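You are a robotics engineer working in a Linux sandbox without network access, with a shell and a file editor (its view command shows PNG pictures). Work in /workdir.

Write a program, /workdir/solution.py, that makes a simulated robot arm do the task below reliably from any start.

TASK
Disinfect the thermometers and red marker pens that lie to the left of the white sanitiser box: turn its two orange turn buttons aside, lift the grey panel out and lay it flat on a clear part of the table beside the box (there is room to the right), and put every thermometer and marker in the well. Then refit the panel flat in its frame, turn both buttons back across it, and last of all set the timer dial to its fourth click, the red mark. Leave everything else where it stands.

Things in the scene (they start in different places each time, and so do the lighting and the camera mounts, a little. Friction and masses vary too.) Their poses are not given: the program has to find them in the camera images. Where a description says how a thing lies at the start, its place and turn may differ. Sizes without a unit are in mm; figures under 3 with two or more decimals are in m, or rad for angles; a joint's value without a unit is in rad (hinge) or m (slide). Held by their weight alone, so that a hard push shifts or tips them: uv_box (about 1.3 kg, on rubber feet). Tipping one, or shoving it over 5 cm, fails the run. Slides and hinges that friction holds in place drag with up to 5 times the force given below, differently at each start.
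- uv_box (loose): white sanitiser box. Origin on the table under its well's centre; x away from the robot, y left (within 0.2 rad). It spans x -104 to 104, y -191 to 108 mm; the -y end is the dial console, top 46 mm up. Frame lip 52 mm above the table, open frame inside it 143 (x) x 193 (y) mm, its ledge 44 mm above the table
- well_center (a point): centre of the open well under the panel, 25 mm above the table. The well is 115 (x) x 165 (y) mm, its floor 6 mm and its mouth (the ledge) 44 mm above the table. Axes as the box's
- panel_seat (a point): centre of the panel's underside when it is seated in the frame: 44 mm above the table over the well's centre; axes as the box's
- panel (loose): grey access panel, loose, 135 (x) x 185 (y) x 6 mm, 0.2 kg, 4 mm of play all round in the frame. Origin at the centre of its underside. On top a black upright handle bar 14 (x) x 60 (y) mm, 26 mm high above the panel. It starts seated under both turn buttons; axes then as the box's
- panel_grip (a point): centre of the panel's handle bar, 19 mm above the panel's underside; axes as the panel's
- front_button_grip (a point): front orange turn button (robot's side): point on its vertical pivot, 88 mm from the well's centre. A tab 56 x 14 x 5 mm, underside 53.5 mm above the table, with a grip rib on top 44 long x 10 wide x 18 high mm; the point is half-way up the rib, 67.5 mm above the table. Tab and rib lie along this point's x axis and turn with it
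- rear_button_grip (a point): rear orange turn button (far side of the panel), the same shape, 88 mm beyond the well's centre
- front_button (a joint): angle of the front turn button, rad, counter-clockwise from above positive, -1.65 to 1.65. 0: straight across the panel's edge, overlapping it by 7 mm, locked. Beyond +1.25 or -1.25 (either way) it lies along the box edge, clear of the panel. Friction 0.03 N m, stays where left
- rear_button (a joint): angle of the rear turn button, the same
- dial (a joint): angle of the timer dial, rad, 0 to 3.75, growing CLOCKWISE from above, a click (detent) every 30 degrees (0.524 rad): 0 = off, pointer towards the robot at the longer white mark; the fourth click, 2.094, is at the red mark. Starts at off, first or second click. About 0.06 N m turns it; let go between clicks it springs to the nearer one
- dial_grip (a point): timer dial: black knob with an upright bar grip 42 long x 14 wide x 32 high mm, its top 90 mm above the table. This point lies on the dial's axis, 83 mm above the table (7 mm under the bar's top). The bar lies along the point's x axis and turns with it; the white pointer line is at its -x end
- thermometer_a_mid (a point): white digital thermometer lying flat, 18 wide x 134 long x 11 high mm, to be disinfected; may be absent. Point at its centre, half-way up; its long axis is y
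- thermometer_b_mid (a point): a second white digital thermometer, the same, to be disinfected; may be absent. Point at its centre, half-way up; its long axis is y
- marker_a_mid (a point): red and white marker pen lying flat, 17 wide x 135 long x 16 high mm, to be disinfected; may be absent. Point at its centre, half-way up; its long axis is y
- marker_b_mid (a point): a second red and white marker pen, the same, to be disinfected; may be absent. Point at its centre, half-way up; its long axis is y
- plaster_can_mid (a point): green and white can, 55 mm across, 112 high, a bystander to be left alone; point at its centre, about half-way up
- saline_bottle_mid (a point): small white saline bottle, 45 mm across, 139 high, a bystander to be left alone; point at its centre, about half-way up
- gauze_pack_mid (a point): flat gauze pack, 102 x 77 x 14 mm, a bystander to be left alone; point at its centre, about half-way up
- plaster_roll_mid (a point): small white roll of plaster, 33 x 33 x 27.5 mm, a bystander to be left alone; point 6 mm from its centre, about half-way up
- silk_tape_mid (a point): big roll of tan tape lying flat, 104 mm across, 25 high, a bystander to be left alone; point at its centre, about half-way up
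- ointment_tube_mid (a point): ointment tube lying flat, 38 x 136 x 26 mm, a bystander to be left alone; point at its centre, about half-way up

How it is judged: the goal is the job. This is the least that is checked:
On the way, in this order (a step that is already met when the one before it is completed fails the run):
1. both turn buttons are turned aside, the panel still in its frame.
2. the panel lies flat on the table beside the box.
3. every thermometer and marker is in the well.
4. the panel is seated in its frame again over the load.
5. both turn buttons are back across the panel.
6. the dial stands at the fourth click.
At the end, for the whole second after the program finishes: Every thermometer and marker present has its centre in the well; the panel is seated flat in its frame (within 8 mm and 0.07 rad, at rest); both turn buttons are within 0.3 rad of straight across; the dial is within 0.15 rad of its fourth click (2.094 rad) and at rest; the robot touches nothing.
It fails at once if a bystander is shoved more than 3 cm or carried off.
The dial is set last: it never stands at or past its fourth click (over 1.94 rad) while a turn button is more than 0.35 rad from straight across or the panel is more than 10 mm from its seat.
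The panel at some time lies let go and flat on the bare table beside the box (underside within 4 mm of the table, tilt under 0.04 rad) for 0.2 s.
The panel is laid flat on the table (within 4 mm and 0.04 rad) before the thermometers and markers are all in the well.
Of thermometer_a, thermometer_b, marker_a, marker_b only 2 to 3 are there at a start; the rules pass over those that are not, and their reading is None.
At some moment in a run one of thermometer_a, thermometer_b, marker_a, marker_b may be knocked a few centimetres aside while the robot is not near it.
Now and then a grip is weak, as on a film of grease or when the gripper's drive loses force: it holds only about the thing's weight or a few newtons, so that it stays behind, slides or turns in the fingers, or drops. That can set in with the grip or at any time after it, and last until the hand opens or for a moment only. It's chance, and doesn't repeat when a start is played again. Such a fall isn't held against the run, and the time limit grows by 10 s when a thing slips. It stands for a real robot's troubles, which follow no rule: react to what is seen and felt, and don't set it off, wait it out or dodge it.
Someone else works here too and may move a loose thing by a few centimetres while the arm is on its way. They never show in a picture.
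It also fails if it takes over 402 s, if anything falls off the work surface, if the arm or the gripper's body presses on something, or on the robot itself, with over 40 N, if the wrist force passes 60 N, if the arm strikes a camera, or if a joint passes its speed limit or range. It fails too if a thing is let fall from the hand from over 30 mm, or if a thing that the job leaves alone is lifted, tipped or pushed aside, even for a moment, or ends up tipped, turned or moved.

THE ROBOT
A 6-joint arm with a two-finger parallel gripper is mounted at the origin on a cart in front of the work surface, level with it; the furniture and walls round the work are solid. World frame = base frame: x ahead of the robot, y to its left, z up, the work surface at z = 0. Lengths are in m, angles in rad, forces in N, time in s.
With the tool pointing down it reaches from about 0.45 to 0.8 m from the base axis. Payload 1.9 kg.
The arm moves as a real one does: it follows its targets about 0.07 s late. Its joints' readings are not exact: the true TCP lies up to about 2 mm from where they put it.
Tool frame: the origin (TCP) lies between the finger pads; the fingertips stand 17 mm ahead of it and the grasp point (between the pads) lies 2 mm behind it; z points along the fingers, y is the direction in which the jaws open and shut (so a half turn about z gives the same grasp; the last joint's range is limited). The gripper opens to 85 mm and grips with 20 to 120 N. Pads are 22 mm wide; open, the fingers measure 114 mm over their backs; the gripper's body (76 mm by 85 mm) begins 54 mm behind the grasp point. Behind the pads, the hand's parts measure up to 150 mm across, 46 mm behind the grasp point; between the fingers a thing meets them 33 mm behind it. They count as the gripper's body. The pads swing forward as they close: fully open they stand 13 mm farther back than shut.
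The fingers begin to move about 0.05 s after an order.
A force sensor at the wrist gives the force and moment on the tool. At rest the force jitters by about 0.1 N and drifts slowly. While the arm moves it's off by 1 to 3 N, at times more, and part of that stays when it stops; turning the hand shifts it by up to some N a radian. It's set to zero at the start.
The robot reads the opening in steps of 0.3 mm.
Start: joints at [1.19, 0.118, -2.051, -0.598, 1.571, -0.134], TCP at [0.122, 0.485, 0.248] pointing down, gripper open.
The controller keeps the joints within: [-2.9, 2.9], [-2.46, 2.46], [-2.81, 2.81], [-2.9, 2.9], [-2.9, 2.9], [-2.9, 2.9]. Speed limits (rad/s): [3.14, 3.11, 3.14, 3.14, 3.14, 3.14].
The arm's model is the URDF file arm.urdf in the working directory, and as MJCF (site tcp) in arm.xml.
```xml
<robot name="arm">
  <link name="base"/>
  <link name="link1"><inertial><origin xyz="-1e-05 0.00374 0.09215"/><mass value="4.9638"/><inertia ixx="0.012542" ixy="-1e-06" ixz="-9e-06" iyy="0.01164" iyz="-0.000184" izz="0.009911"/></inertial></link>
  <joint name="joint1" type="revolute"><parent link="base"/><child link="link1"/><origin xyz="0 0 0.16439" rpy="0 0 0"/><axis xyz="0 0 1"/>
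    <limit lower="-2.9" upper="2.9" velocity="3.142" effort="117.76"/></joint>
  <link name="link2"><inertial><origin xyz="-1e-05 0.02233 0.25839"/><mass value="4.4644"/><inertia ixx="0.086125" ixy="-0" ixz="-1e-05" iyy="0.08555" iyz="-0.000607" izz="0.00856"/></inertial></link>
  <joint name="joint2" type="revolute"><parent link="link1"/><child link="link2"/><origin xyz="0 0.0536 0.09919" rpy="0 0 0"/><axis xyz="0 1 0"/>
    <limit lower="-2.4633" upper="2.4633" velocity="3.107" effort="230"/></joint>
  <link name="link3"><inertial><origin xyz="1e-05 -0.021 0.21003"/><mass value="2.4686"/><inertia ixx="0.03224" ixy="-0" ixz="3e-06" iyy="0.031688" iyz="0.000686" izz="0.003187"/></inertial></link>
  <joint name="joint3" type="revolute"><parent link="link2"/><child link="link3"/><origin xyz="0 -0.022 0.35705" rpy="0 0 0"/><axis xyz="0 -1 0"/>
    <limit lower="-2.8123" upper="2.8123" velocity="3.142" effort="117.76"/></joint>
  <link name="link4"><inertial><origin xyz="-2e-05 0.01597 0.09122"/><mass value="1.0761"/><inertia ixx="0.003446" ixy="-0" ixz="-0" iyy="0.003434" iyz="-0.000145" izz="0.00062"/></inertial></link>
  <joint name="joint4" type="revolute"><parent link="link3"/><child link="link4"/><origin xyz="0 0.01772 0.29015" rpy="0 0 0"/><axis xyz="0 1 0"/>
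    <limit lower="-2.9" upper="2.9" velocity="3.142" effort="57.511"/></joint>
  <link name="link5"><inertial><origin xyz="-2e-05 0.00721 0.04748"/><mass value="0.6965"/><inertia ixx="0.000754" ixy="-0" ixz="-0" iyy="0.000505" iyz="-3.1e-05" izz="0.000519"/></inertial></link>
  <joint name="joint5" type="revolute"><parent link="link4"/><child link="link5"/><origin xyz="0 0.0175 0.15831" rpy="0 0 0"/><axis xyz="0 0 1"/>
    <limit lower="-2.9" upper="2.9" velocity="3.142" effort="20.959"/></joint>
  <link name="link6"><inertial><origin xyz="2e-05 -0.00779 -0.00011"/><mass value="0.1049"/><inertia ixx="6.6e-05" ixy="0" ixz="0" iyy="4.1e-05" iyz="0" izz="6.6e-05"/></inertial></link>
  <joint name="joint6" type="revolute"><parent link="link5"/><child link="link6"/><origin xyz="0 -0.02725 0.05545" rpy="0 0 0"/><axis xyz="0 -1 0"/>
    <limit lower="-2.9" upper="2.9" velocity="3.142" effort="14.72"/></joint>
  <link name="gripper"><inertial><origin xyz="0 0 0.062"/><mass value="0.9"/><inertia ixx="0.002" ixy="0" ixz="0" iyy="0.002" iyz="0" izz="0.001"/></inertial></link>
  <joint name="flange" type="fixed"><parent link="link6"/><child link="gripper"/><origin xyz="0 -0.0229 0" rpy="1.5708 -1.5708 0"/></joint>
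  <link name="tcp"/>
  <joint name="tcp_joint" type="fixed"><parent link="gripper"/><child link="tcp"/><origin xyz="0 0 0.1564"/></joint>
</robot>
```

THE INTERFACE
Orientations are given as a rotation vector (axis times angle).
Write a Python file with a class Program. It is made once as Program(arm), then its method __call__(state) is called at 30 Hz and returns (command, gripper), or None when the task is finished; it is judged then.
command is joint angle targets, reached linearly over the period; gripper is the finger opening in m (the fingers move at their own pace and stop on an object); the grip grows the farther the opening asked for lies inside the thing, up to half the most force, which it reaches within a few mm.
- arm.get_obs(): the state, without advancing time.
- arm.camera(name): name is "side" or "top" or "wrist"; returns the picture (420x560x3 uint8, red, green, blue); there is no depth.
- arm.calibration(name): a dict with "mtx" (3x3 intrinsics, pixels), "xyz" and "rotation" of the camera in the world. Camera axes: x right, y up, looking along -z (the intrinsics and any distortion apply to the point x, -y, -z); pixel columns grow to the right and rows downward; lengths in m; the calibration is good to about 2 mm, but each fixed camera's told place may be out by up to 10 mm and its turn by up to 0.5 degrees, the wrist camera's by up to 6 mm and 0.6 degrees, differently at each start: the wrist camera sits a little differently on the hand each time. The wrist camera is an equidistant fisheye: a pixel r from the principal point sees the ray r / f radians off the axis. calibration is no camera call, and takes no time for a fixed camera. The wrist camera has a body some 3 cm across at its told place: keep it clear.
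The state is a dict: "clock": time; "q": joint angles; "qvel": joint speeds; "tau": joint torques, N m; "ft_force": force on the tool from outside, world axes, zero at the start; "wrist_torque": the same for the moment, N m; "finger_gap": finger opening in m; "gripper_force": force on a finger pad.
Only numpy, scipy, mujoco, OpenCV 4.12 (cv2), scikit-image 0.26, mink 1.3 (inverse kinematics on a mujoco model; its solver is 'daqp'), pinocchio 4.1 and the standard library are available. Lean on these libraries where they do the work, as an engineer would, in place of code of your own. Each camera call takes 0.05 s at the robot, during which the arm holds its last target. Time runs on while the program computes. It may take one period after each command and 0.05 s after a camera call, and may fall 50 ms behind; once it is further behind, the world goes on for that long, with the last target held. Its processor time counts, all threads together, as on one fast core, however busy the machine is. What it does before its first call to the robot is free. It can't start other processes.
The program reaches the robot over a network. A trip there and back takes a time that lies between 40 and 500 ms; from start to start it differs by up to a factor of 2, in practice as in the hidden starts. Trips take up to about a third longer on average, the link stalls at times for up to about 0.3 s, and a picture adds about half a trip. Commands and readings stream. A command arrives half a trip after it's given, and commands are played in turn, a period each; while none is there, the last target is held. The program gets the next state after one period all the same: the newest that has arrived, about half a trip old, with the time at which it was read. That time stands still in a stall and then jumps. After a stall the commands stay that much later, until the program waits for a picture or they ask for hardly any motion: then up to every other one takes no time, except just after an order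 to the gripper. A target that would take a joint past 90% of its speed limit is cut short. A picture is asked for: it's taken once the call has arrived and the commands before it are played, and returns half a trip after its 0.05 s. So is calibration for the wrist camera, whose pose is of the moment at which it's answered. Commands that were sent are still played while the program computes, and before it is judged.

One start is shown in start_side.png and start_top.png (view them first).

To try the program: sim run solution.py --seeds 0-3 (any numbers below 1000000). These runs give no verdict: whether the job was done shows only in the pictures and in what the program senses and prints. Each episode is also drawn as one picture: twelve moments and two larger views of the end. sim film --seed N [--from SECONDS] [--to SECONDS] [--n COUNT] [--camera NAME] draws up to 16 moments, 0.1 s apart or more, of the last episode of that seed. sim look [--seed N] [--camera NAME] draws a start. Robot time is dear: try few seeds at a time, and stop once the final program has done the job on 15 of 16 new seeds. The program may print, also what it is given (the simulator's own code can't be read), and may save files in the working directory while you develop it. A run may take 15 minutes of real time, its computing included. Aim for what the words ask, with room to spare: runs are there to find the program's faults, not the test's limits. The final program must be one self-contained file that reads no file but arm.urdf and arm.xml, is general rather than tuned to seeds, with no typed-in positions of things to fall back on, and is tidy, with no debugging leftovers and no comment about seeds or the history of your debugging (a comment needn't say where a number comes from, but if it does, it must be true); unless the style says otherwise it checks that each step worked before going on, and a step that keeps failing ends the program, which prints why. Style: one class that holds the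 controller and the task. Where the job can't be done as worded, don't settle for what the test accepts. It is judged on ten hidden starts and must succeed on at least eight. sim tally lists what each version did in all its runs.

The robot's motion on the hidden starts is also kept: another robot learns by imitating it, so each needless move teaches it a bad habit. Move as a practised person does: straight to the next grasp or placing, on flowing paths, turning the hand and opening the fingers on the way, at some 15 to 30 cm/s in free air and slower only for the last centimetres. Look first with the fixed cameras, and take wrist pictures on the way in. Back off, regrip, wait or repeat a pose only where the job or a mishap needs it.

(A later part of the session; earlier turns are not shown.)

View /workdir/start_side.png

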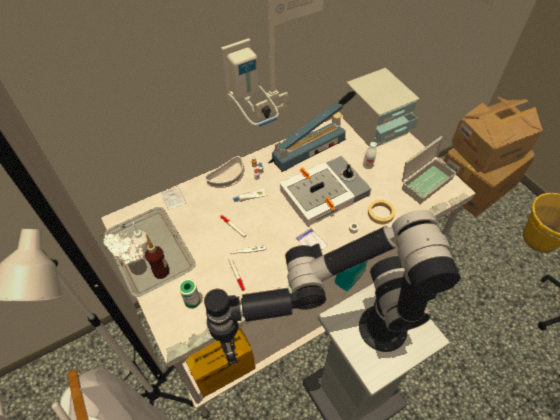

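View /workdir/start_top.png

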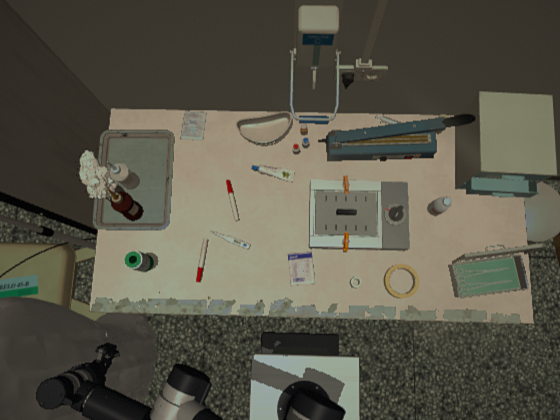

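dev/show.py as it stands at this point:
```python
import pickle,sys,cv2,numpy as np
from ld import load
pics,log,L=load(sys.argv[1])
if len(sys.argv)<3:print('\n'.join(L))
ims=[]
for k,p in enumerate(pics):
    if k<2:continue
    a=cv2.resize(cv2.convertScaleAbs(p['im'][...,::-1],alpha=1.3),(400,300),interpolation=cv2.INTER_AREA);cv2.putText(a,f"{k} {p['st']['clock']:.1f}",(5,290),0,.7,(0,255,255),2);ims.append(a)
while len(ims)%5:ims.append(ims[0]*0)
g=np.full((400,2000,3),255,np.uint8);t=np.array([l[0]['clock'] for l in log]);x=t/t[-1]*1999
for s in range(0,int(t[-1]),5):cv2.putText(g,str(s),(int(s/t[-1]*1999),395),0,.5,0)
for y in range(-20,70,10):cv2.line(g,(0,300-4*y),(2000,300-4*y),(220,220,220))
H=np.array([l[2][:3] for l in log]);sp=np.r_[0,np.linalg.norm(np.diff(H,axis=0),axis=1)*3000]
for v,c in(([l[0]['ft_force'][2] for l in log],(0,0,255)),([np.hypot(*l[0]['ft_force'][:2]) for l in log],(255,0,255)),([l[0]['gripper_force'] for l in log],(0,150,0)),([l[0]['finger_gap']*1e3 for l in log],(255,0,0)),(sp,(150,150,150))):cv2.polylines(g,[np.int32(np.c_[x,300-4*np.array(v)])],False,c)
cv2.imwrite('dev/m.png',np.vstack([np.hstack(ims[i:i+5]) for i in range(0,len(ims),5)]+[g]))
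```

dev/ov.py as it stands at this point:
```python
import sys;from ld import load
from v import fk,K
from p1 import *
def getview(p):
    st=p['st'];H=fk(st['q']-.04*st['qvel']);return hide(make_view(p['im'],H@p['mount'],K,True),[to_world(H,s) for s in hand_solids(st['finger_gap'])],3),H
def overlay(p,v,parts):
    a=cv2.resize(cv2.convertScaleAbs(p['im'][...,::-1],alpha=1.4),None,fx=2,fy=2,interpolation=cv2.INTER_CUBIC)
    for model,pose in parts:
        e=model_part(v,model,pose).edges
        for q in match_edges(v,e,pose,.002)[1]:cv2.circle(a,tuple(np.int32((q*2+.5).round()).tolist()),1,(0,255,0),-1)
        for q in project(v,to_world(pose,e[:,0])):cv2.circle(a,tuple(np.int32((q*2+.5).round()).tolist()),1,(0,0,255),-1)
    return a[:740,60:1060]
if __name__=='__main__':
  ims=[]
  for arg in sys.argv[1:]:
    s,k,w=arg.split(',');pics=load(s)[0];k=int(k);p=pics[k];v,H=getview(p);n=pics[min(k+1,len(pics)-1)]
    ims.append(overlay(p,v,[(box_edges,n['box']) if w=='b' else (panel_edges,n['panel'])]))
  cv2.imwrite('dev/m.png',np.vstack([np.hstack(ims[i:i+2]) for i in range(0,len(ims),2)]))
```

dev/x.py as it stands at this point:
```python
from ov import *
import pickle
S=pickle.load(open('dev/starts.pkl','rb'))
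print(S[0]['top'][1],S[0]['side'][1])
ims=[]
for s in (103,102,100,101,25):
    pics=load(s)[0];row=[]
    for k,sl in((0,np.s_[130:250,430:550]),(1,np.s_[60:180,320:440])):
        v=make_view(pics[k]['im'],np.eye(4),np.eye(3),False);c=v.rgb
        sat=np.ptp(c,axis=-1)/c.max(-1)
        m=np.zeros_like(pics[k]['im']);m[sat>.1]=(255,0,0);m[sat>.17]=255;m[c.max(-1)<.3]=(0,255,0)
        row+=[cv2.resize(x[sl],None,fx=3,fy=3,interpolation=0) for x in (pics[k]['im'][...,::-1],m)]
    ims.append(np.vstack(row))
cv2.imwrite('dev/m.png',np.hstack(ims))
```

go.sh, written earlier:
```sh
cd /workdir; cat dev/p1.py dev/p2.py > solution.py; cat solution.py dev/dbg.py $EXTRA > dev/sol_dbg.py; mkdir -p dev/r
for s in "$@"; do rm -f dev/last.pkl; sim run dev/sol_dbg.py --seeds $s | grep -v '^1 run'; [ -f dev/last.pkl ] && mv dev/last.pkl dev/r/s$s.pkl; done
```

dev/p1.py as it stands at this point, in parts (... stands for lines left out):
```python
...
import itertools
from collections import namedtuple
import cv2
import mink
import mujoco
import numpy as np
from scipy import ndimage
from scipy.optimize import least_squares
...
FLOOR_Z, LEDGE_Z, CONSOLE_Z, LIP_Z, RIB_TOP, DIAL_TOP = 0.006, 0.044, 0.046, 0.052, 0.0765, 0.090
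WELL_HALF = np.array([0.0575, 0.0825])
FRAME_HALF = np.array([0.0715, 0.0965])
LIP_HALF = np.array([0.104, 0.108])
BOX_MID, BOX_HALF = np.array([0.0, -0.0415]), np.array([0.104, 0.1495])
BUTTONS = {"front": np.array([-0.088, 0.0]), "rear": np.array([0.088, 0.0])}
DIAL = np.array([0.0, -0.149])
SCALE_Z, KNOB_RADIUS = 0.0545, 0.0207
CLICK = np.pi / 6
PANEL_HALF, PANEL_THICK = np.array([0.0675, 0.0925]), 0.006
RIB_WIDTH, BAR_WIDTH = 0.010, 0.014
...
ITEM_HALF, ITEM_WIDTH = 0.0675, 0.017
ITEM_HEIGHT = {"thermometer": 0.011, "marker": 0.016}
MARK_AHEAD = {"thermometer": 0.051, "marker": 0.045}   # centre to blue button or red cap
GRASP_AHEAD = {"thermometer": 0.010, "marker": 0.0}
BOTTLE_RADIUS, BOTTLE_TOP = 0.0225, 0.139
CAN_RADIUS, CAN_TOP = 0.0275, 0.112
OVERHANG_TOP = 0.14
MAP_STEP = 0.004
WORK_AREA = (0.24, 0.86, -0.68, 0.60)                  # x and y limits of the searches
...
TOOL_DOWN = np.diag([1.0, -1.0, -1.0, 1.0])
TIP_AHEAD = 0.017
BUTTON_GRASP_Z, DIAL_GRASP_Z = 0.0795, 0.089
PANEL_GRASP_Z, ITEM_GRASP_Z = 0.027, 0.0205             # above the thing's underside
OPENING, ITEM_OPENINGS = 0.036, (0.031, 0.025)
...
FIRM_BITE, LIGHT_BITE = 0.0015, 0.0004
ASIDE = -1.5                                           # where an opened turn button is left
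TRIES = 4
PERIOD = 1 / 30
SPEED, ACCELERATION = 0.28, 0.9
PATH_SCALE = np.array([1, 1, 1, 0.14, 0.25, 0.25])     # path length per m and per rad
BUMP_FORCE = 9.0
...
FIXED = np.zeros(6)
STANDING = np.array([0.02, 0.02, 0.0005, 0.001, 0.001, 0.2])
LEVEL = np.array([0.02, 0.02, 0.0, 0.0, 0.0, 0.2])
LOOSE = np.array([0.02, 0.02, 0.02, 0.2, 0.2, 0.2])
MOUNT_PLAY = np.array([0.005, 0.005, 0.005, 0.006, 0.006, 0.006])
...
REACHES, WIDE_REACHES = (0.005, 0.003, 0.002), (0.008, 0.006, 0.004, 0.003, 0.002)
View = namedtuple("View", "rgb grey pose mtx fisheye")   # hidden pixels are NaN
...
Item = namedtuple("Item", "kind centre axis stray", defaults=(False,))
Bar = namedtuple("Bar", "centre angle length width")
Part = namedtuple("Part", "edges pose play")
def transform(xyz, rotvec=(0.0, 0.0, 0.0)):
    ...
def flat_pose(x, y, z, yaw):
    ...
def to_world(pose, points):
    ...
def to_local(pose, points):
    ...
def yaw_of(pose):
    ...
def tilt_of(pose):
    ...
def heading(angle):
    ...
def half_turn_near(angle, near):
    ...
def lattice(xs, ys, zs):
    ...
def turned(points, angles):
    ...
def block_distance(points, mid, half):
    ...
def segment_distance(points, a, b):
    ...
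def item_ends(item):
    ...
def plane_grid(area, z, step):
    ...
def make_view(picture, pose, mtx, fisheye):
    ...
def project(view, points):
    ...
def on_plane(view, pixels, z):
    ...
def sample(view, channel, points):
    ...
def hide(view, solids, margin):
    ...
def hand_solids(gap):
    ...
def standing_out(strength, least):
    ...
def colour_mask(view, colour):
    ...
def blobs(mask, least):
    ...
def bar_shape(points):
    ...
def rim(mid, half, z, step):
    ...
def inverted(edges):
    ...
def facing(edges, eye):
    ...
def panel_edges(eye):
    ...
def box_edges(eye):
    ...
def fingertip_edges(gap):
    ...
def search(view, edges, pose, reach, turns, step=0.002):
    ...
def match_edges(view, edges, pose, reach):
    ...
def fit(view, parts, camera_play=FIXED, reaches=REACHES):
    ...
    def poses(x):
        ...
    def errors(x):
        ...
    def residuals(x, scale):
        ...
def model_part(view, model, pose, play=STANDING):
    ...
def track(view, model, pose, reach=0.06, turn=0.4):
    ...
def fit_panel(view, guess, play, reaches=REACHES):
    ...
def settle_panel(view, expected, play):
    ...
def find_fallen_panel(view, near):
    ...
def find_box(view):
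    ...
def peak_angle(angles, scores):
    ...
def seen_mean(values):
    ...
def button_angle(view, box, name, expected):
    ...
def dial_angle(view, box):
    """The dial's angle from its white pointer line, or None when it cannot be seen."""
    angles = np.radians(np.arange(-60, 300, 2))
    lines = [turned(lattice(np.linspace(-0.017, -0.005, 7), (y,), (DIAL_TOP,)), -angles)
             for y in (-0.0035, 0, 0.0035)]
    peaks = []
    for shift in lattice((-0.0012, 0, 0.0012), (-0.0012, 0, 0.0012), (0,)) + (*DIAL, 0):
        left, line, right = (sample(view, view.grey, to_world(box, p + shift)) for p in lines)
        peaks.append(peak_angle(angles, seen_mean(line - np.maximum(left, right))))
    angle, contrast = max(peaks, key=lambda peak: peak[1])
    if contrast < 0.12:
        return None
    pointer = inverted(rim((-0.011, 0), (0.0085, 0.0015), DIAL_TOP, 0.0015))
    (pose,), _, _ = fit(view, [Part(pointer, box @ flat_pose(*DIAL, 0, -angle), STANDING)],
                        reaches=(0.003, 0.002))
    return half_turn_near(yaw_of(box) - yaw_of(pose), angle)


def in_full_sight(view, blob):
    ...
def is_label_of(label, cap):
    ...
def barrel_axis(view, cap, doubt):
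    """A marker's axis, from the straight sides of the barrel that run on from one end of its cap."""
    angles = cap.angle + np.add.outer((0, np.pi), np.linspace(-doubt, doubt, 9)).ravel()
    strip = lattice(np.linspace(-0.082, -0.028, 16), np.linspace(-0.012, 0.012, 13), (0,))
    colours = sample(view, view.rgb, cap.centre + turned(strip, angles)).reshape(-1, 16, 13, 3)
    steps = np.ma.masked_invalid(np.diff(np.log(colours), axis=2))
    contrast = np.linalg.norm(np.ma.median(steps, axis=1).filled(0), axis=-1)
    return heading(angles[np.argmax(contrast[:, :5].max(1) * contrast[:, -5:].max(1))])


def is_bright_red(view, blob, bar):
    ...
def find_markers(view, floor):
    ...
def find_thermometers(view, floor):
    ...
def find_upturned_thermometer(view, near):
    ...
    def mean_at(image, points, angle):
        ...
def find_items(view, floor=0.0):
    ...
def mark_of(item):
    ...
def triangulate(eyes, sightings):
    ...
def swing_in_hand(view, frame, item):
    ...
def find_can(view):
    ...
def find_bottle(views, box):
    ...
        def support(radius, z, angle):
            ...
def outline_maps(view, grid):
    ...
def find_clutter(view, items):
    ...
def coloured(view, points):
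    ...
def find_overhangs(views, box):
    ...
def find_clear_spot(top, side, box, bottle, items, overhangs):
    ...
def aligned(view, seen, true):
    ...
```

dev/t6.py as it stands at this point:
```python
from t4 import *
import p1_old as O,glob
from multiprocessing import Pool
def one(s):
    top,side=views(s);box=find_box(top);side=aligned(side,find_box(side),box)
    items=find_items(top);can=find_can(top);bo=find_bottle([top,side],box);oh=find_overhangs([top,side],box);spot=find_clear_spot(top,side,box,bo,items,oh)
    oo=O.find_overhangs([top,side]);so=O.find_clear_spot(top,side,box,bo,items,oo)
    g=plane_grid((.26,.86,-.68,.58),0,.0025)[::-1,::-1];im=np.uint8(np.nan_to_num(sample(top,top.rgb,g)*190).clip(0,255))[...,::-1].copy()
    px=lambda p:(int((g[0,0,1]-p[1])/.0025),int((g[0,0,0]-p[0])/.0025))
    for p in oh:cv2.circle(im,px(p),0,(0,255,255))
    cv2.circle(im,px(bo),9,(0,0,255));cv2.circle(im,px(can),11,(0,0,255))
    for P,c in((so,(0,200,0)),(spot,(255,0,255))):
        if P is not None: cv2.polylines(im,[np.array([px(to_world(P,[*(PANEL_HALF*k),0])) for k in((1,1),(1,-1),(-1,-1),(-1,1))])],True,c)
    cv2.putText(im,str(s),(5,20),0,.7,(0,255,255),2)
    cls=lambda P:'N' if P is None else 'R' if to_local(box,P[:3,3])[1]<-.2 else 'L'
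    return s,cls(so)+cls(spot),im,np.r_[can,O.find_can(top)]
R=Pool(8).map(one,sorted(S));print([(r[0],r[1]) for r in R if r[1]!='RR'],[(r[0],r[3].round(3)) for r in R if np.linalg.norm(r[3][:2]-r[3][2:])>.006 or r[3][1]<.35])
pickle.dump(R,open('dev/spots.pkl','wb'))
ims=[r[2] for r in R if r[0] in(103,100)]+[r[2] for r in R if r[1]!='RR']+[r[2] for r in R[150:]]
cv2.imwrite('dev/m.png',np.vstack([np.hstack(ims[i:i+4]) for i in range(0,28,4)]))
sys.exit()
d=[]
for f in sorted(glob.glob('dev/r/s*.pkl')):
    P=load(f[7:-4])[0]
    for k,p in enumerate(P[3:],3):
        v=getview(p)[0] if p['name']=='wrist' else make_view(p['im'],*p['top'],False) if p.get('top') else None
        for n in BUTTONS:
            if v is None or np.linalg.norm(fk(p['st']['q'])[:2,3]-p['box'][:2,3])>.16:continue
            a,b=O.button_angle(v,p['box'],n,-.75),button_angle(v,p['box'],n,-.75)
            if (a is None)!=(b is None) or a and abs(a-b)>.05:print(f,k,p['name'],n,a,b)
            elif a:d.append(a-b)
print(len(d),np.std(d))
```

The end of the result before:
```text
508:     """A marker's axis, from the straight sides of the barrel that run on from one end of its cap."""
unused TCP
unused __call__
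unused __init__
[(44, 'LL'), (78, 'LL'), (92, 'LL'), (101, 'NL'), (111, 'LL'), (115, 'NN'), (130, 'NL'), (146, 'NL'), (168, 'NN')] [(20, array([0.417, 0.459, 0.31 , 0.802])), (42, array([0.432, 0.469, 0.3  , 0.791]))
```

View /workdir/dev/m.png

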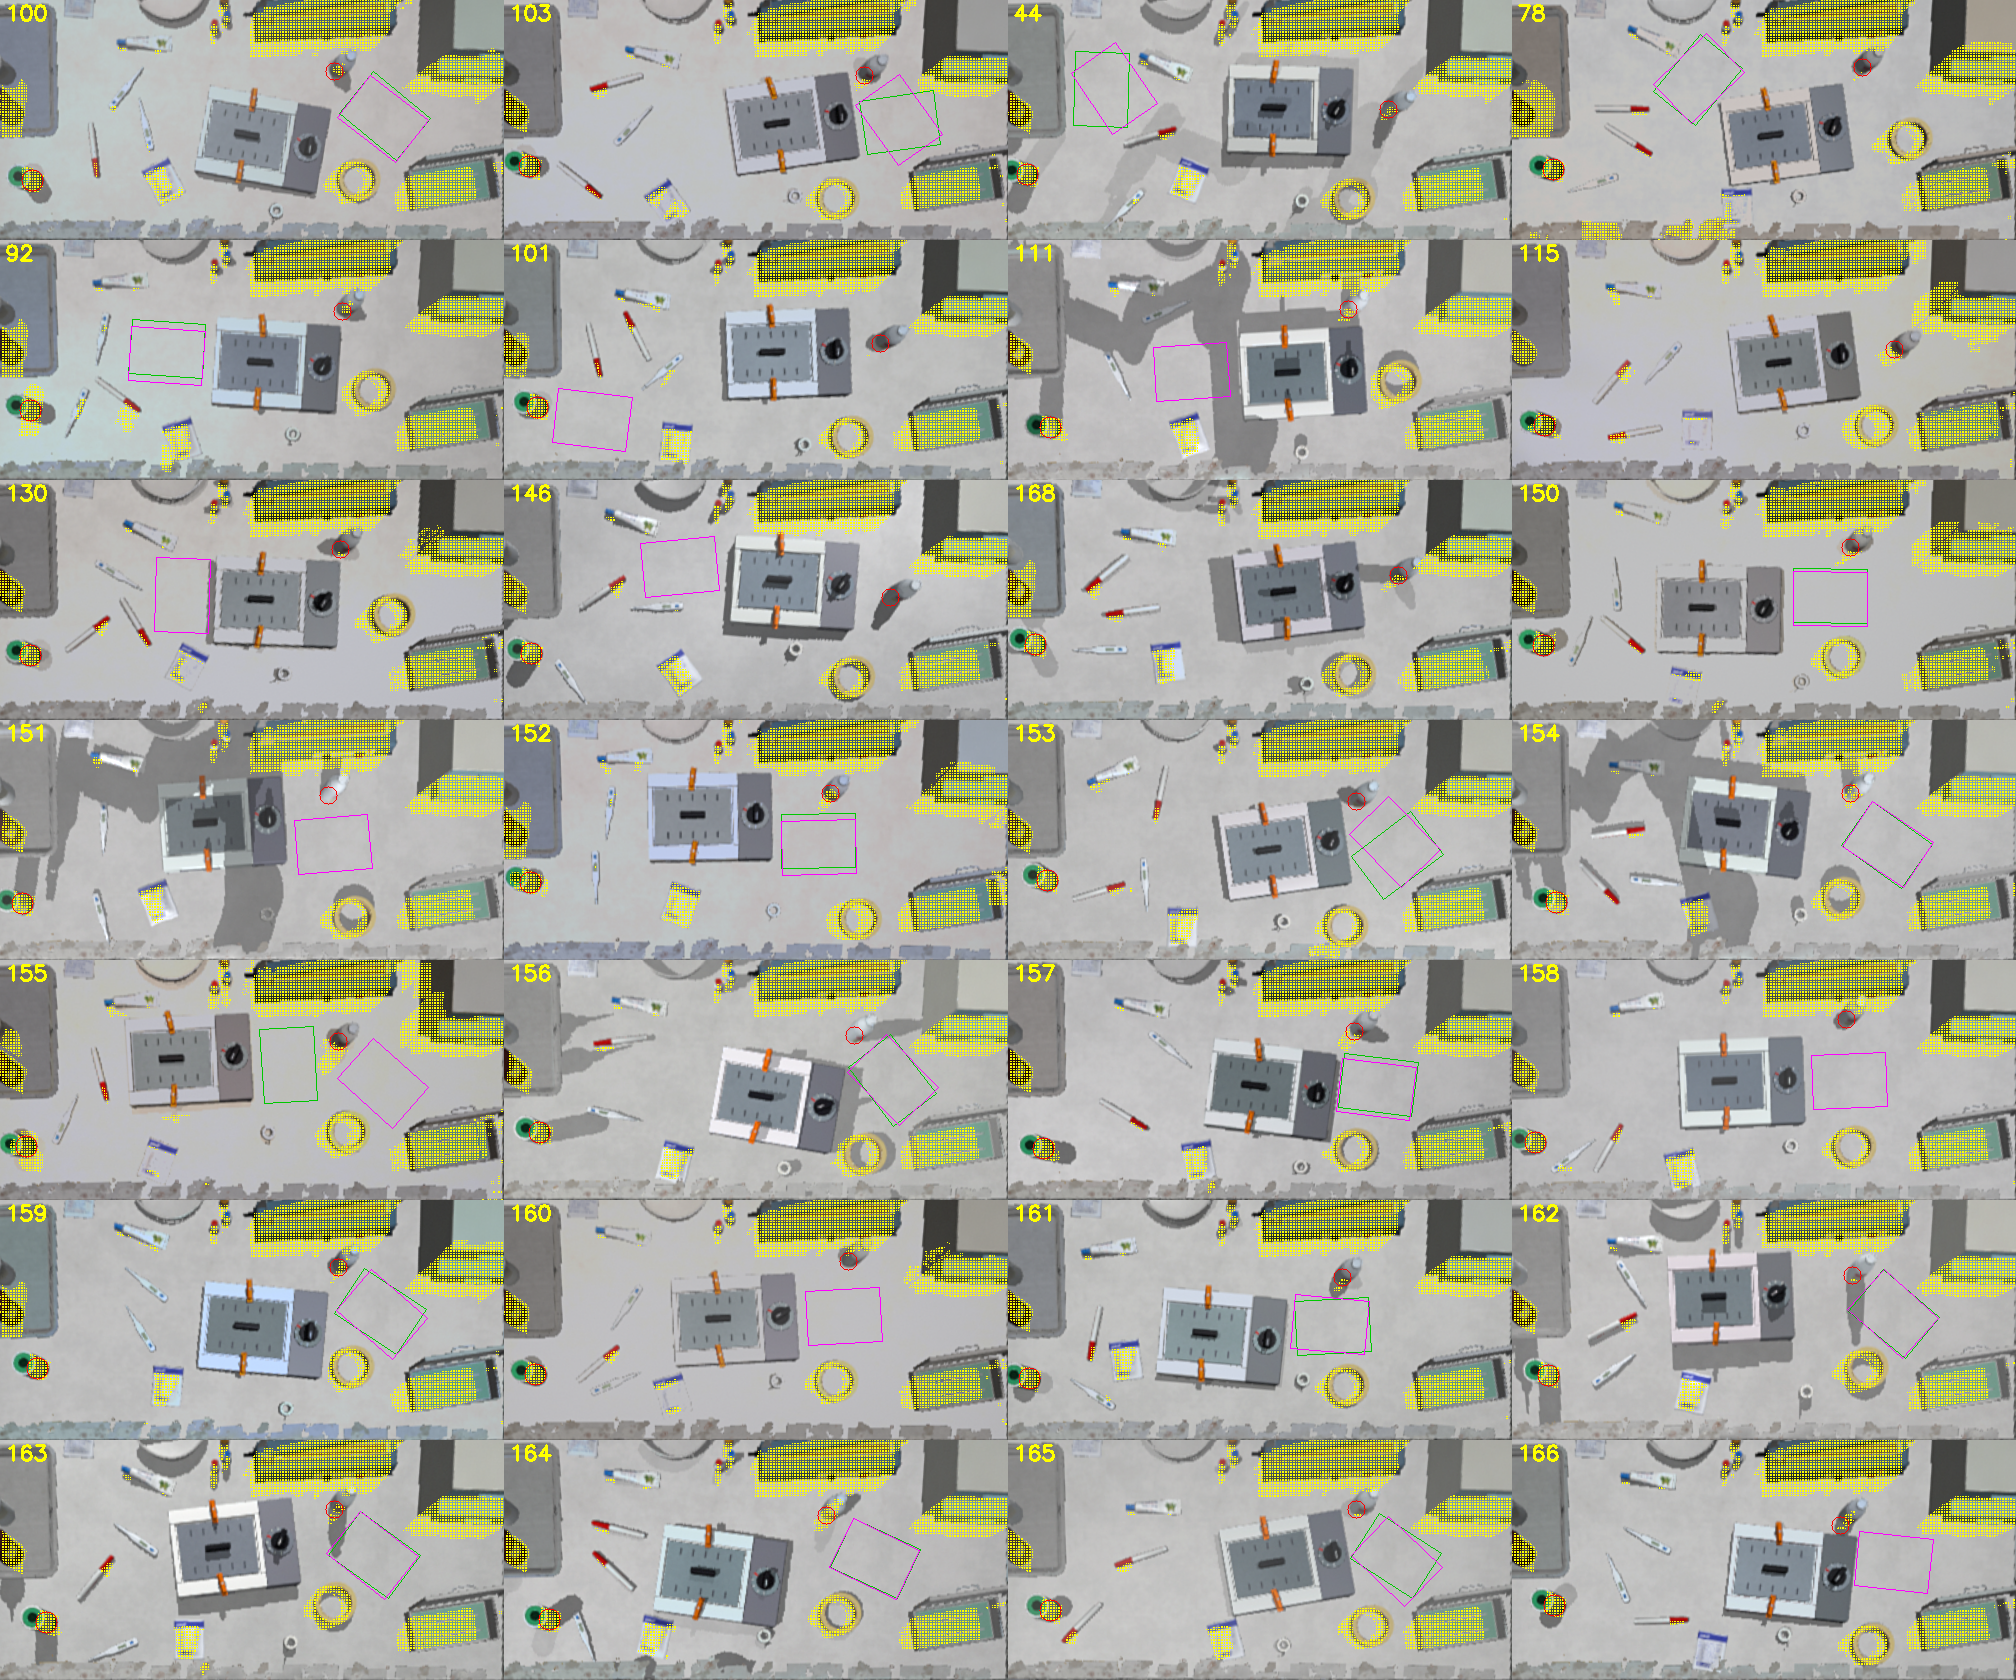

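```bash
cd /workdir && sed -i "s/A marker's axis, from the straight sides of the barrel that run on from one end of its cap./A marker's axis, from the barrel's straight sides that run on from one end of its cap./" dev/p1.py; cp dev/r/s103.pkl dev/r/s103a.pkl; bash dev/go.sh 102 103; python3 dev/show.py 103 q
```

View /workdir/dev/m.png

```text
seed 102: ran (63.47 s, 0.83 s of it while the program computed)
  peaks (forces smoothed over 0.04 s; joint_speed as a share of its limit): {'wrist_N': 14.55, 'joint_speed': 0.55}; upsets: ['thermometer_a was moved 26 mm at 8.9 s', 'marker_b knocked at 11.2 s']
  printed:
    Done: 2 items in the well, panel locked, dial at 2.09 rad.
seed 102 drawn, picture: /workdir/pics/film_38_102.png
seed 103: ran (75.85 s, 0.93 s of it while the program computed)
  peaks (forces smoothed over 0.04 s; joint_speed as a share of its limit): {'wrist_N': 9.66, 'joint_speed': 0.54}; upsets: ['thermometer_a was moved 18 mm at 23.0 s', 'marker_a knocked at 27.2 s']
  printed:
    Done: 3 items in the well, panel locked, dial at 2.09 rad.
seed 103 drawn, picture: /workdir/pics/film_39_103.png
```

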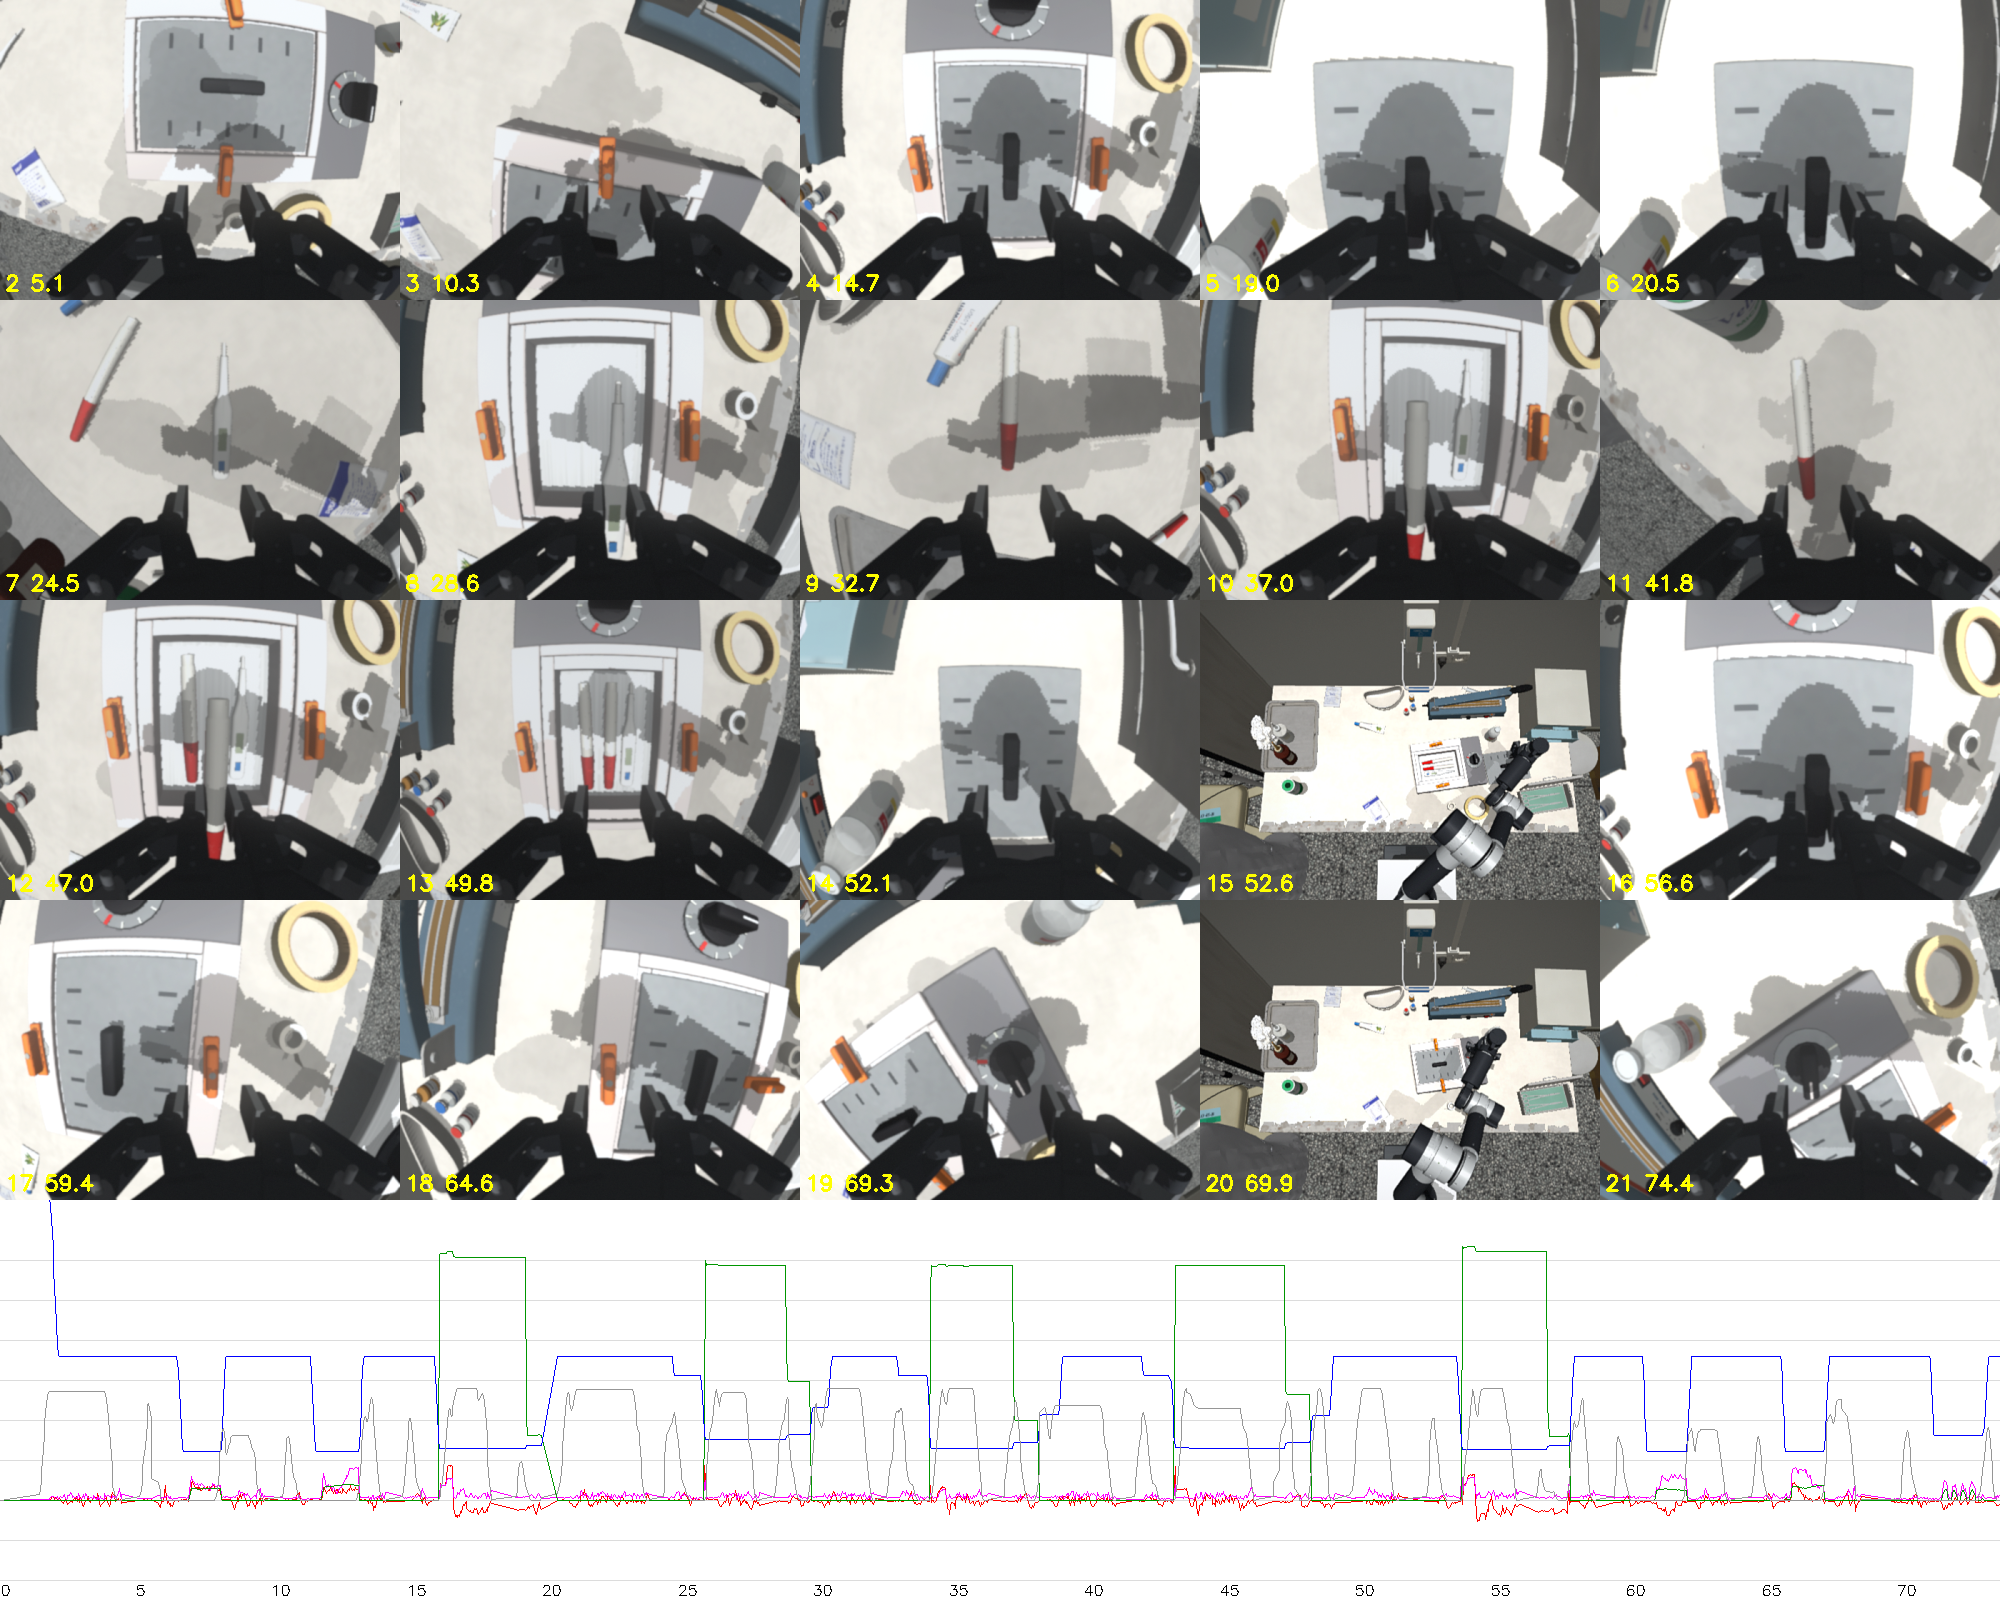

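```bash
cd /workdir && cat > dev/x.py <<'E'
from ov import *
import glob
exec(open('dev/p1.py').read().replace('    if contrast < 0.12:','    print(f"{contrast:.2f}",end=":")\n    if contrast < 0.0:'))
for f in sorted(glob.glob('dev/r/s*.pkl')):
    P=load(f[7:-4])[0]
    for k,p in enumerate(P[3:],3):
        if p['name']=='wrist' and np.linalg.norm(fk(p['st']['q'])[:3,3]-to_world(p['box'],(*DIAL,.14)))<.01:
            print(f,k,end=' ')
            for a in(0,.2,.35):
                w=np.percentile(p['im'].reshape(-1,3),87,axis=0);v=getview({**p,'im':np.uint8(p['im']*(1-a)+a*.85*w)})[0];b,sh=track(v,box_edges,p['box'],.05,.2);print(f"{dial_angle(v,(b+p['box'])/2):.2f} ({sh:.2f})",end='  ')
            print()
E
python3 dev/x.py
```

```text
dev/r/s0.pkl 19 0.34:0.51 (0.87)  0.26:0.51 (0.87)  0.20:0.51 (0.87)  
dev/r/s1.pkl 19 0.22:0.02 (0.89)  0.15:0.02 (0.86)  0.12:0.02 (0.82)  
dev/r/s1.pkl 21 0.21:2.14 (0.88)  0.15:2.13 (0.87)  0.11:2.13 (0.86)  
dev/r/s100.pkl 20 0.15:0.01 (0.81)  0.10:0.01 (0.77)  0.08:0.01 (0.77)  
dev/r/s100.pkl 22 0.24:2.10 (0.83)  0.18:2.10 (0.83)  0.14:2.10 (0.83)  
dev/r/s101.pkl 20 0.23:0.03 (0.95)  0.16:0.03 (0.94)  0.12:0.03 (0.93)  
dev/r/s101.pkl 22 0.24:2.10 (0.90)  0.16:2.09 (0.90)  0.12:2.09 (0.90)  
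dev/r/s102.pkl 17 0.25:0.51 (0.84)  0.17:0.51 (0.83)  0.13:0.52 (0.83)  
dev/r/s102.pkl 19 0.33:2.09 (0.85)  0.26:2.09 (0.79)  0.21:2.09 (0.79)  
dev/r/s103.pkl 19 0.21:0.03 (0.86)  0.15:0.02 (0.81)  0.12:0.03 (0.79)  
dev/r/s103.pkl 21 0.19:2.09 (0.91)  0.14:2.08 (0.90)  0.11:2.09 (0.90)  
dev/r/s19.pkl 26 0.26:0.55 (0.94)  0.18:0.56 (0.93)  0.14:0.55 (0.94)  
dev/r/s19.pkl 28 0.26:2.10 (0.91)  0.18:2.10 (0.92)  0.14:2.09 (0.91)  
dev/r/s2.pkl 19 0.33:0.51 (0.87)  0.25:0.50 (0.87)  0.20:0.51 (0.87)  
dev/r/s2.pkl 21 0.29:2.09 (0.93)  0.23:2.09 (0.93)  0.19:2.09 (0.91)  
dev/r/s20.pkl 21 0.32:0.51 (0.81)  0.25:0.51 (0.79)  0.19:0.50 (0.73)  
dev/r/s20.pkl 23 0.32:2.10 (0.90)  0.24:2.09 (0.89)  0.19:2.09 (0.89)  
dev/r/s24.pkl 20 0.25:1.03 (0.71)  0.17:1.03 (0.71)  0.13:1.03 (0.71)  
dev/r/s24.pkl 22 0.31:2.10 (0.89)  0.22:2.10 (0.88)  0.17:2.10 (0.87)  
dev/r/s25.pkl 17 0.33:1.03 (0.82)  0.25:1.03 (0.77)  0.20:1.03 (0.74)  
dev/r/s25.pkl 19 0.32:2.10 (0.90)  0.24:2.10 (0.90)  0.19:2.10 (0.91)  
dev/r/s29.pkl 21 0.28:1.05 (0.87)  0.19:1.04 (0.87)  0.15:1.04 (0.85)  
dev/r/s29.pkl 23 0.28:2.09 (0.92)  0.19:2.09 (0.91)  0.15:2.09 (0.91)  
dev/r/s4.pkl 17 0.21:1.03 (0.79)  0.15:1.04 (0.79)  0.12:1.04 (0.78)  
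dev/r/s4.pkl 19 0.20:2.11 (0.93)  0.14:2.10 (0.91)  0.11:2.11 (0.89)  
dev/r/s44.pkl 19 0.33:0.54 (0.95)  0.25:0.54 (0.95)  0.19:0.54 (0.90)  
dev/r/s44.pkl 21 0.32:2.09 (0.93)  0.24:2.08 (0.91)  0.19:2.08 (0.92)  
dev/r/s5.pkl 21 0.27:0.50 (0.85)  0.19:0.50 (0.85)  0.14:0.50 (0.84)  
dev/r/s5.pkl 23 0.27:2.09 (0.94)  0.19:2.09 (0.94)  0.14:2.09 (0.94)  
dev/r/s6.pkl 17 0.28:0.01 (0.87)  0.20:0.01 (0.85)  0.15:0.01 (0.85)  
dev/r/s6.pkl 19 0.28:2.12 (0.93)  0.20:2.12 (0.92)  0.16:2.12 (0.91)  
dev/r/s7.pkl 21 0.22:0.50 (0.93)  0.15:0.51 (0.93)  0.11:0.50 (0.92)  
dev/r/s7.pkl 23 0.22:2.10 (0.91)  0.15:2.11 (0.90)  0.11:2.11 (0.90)
```

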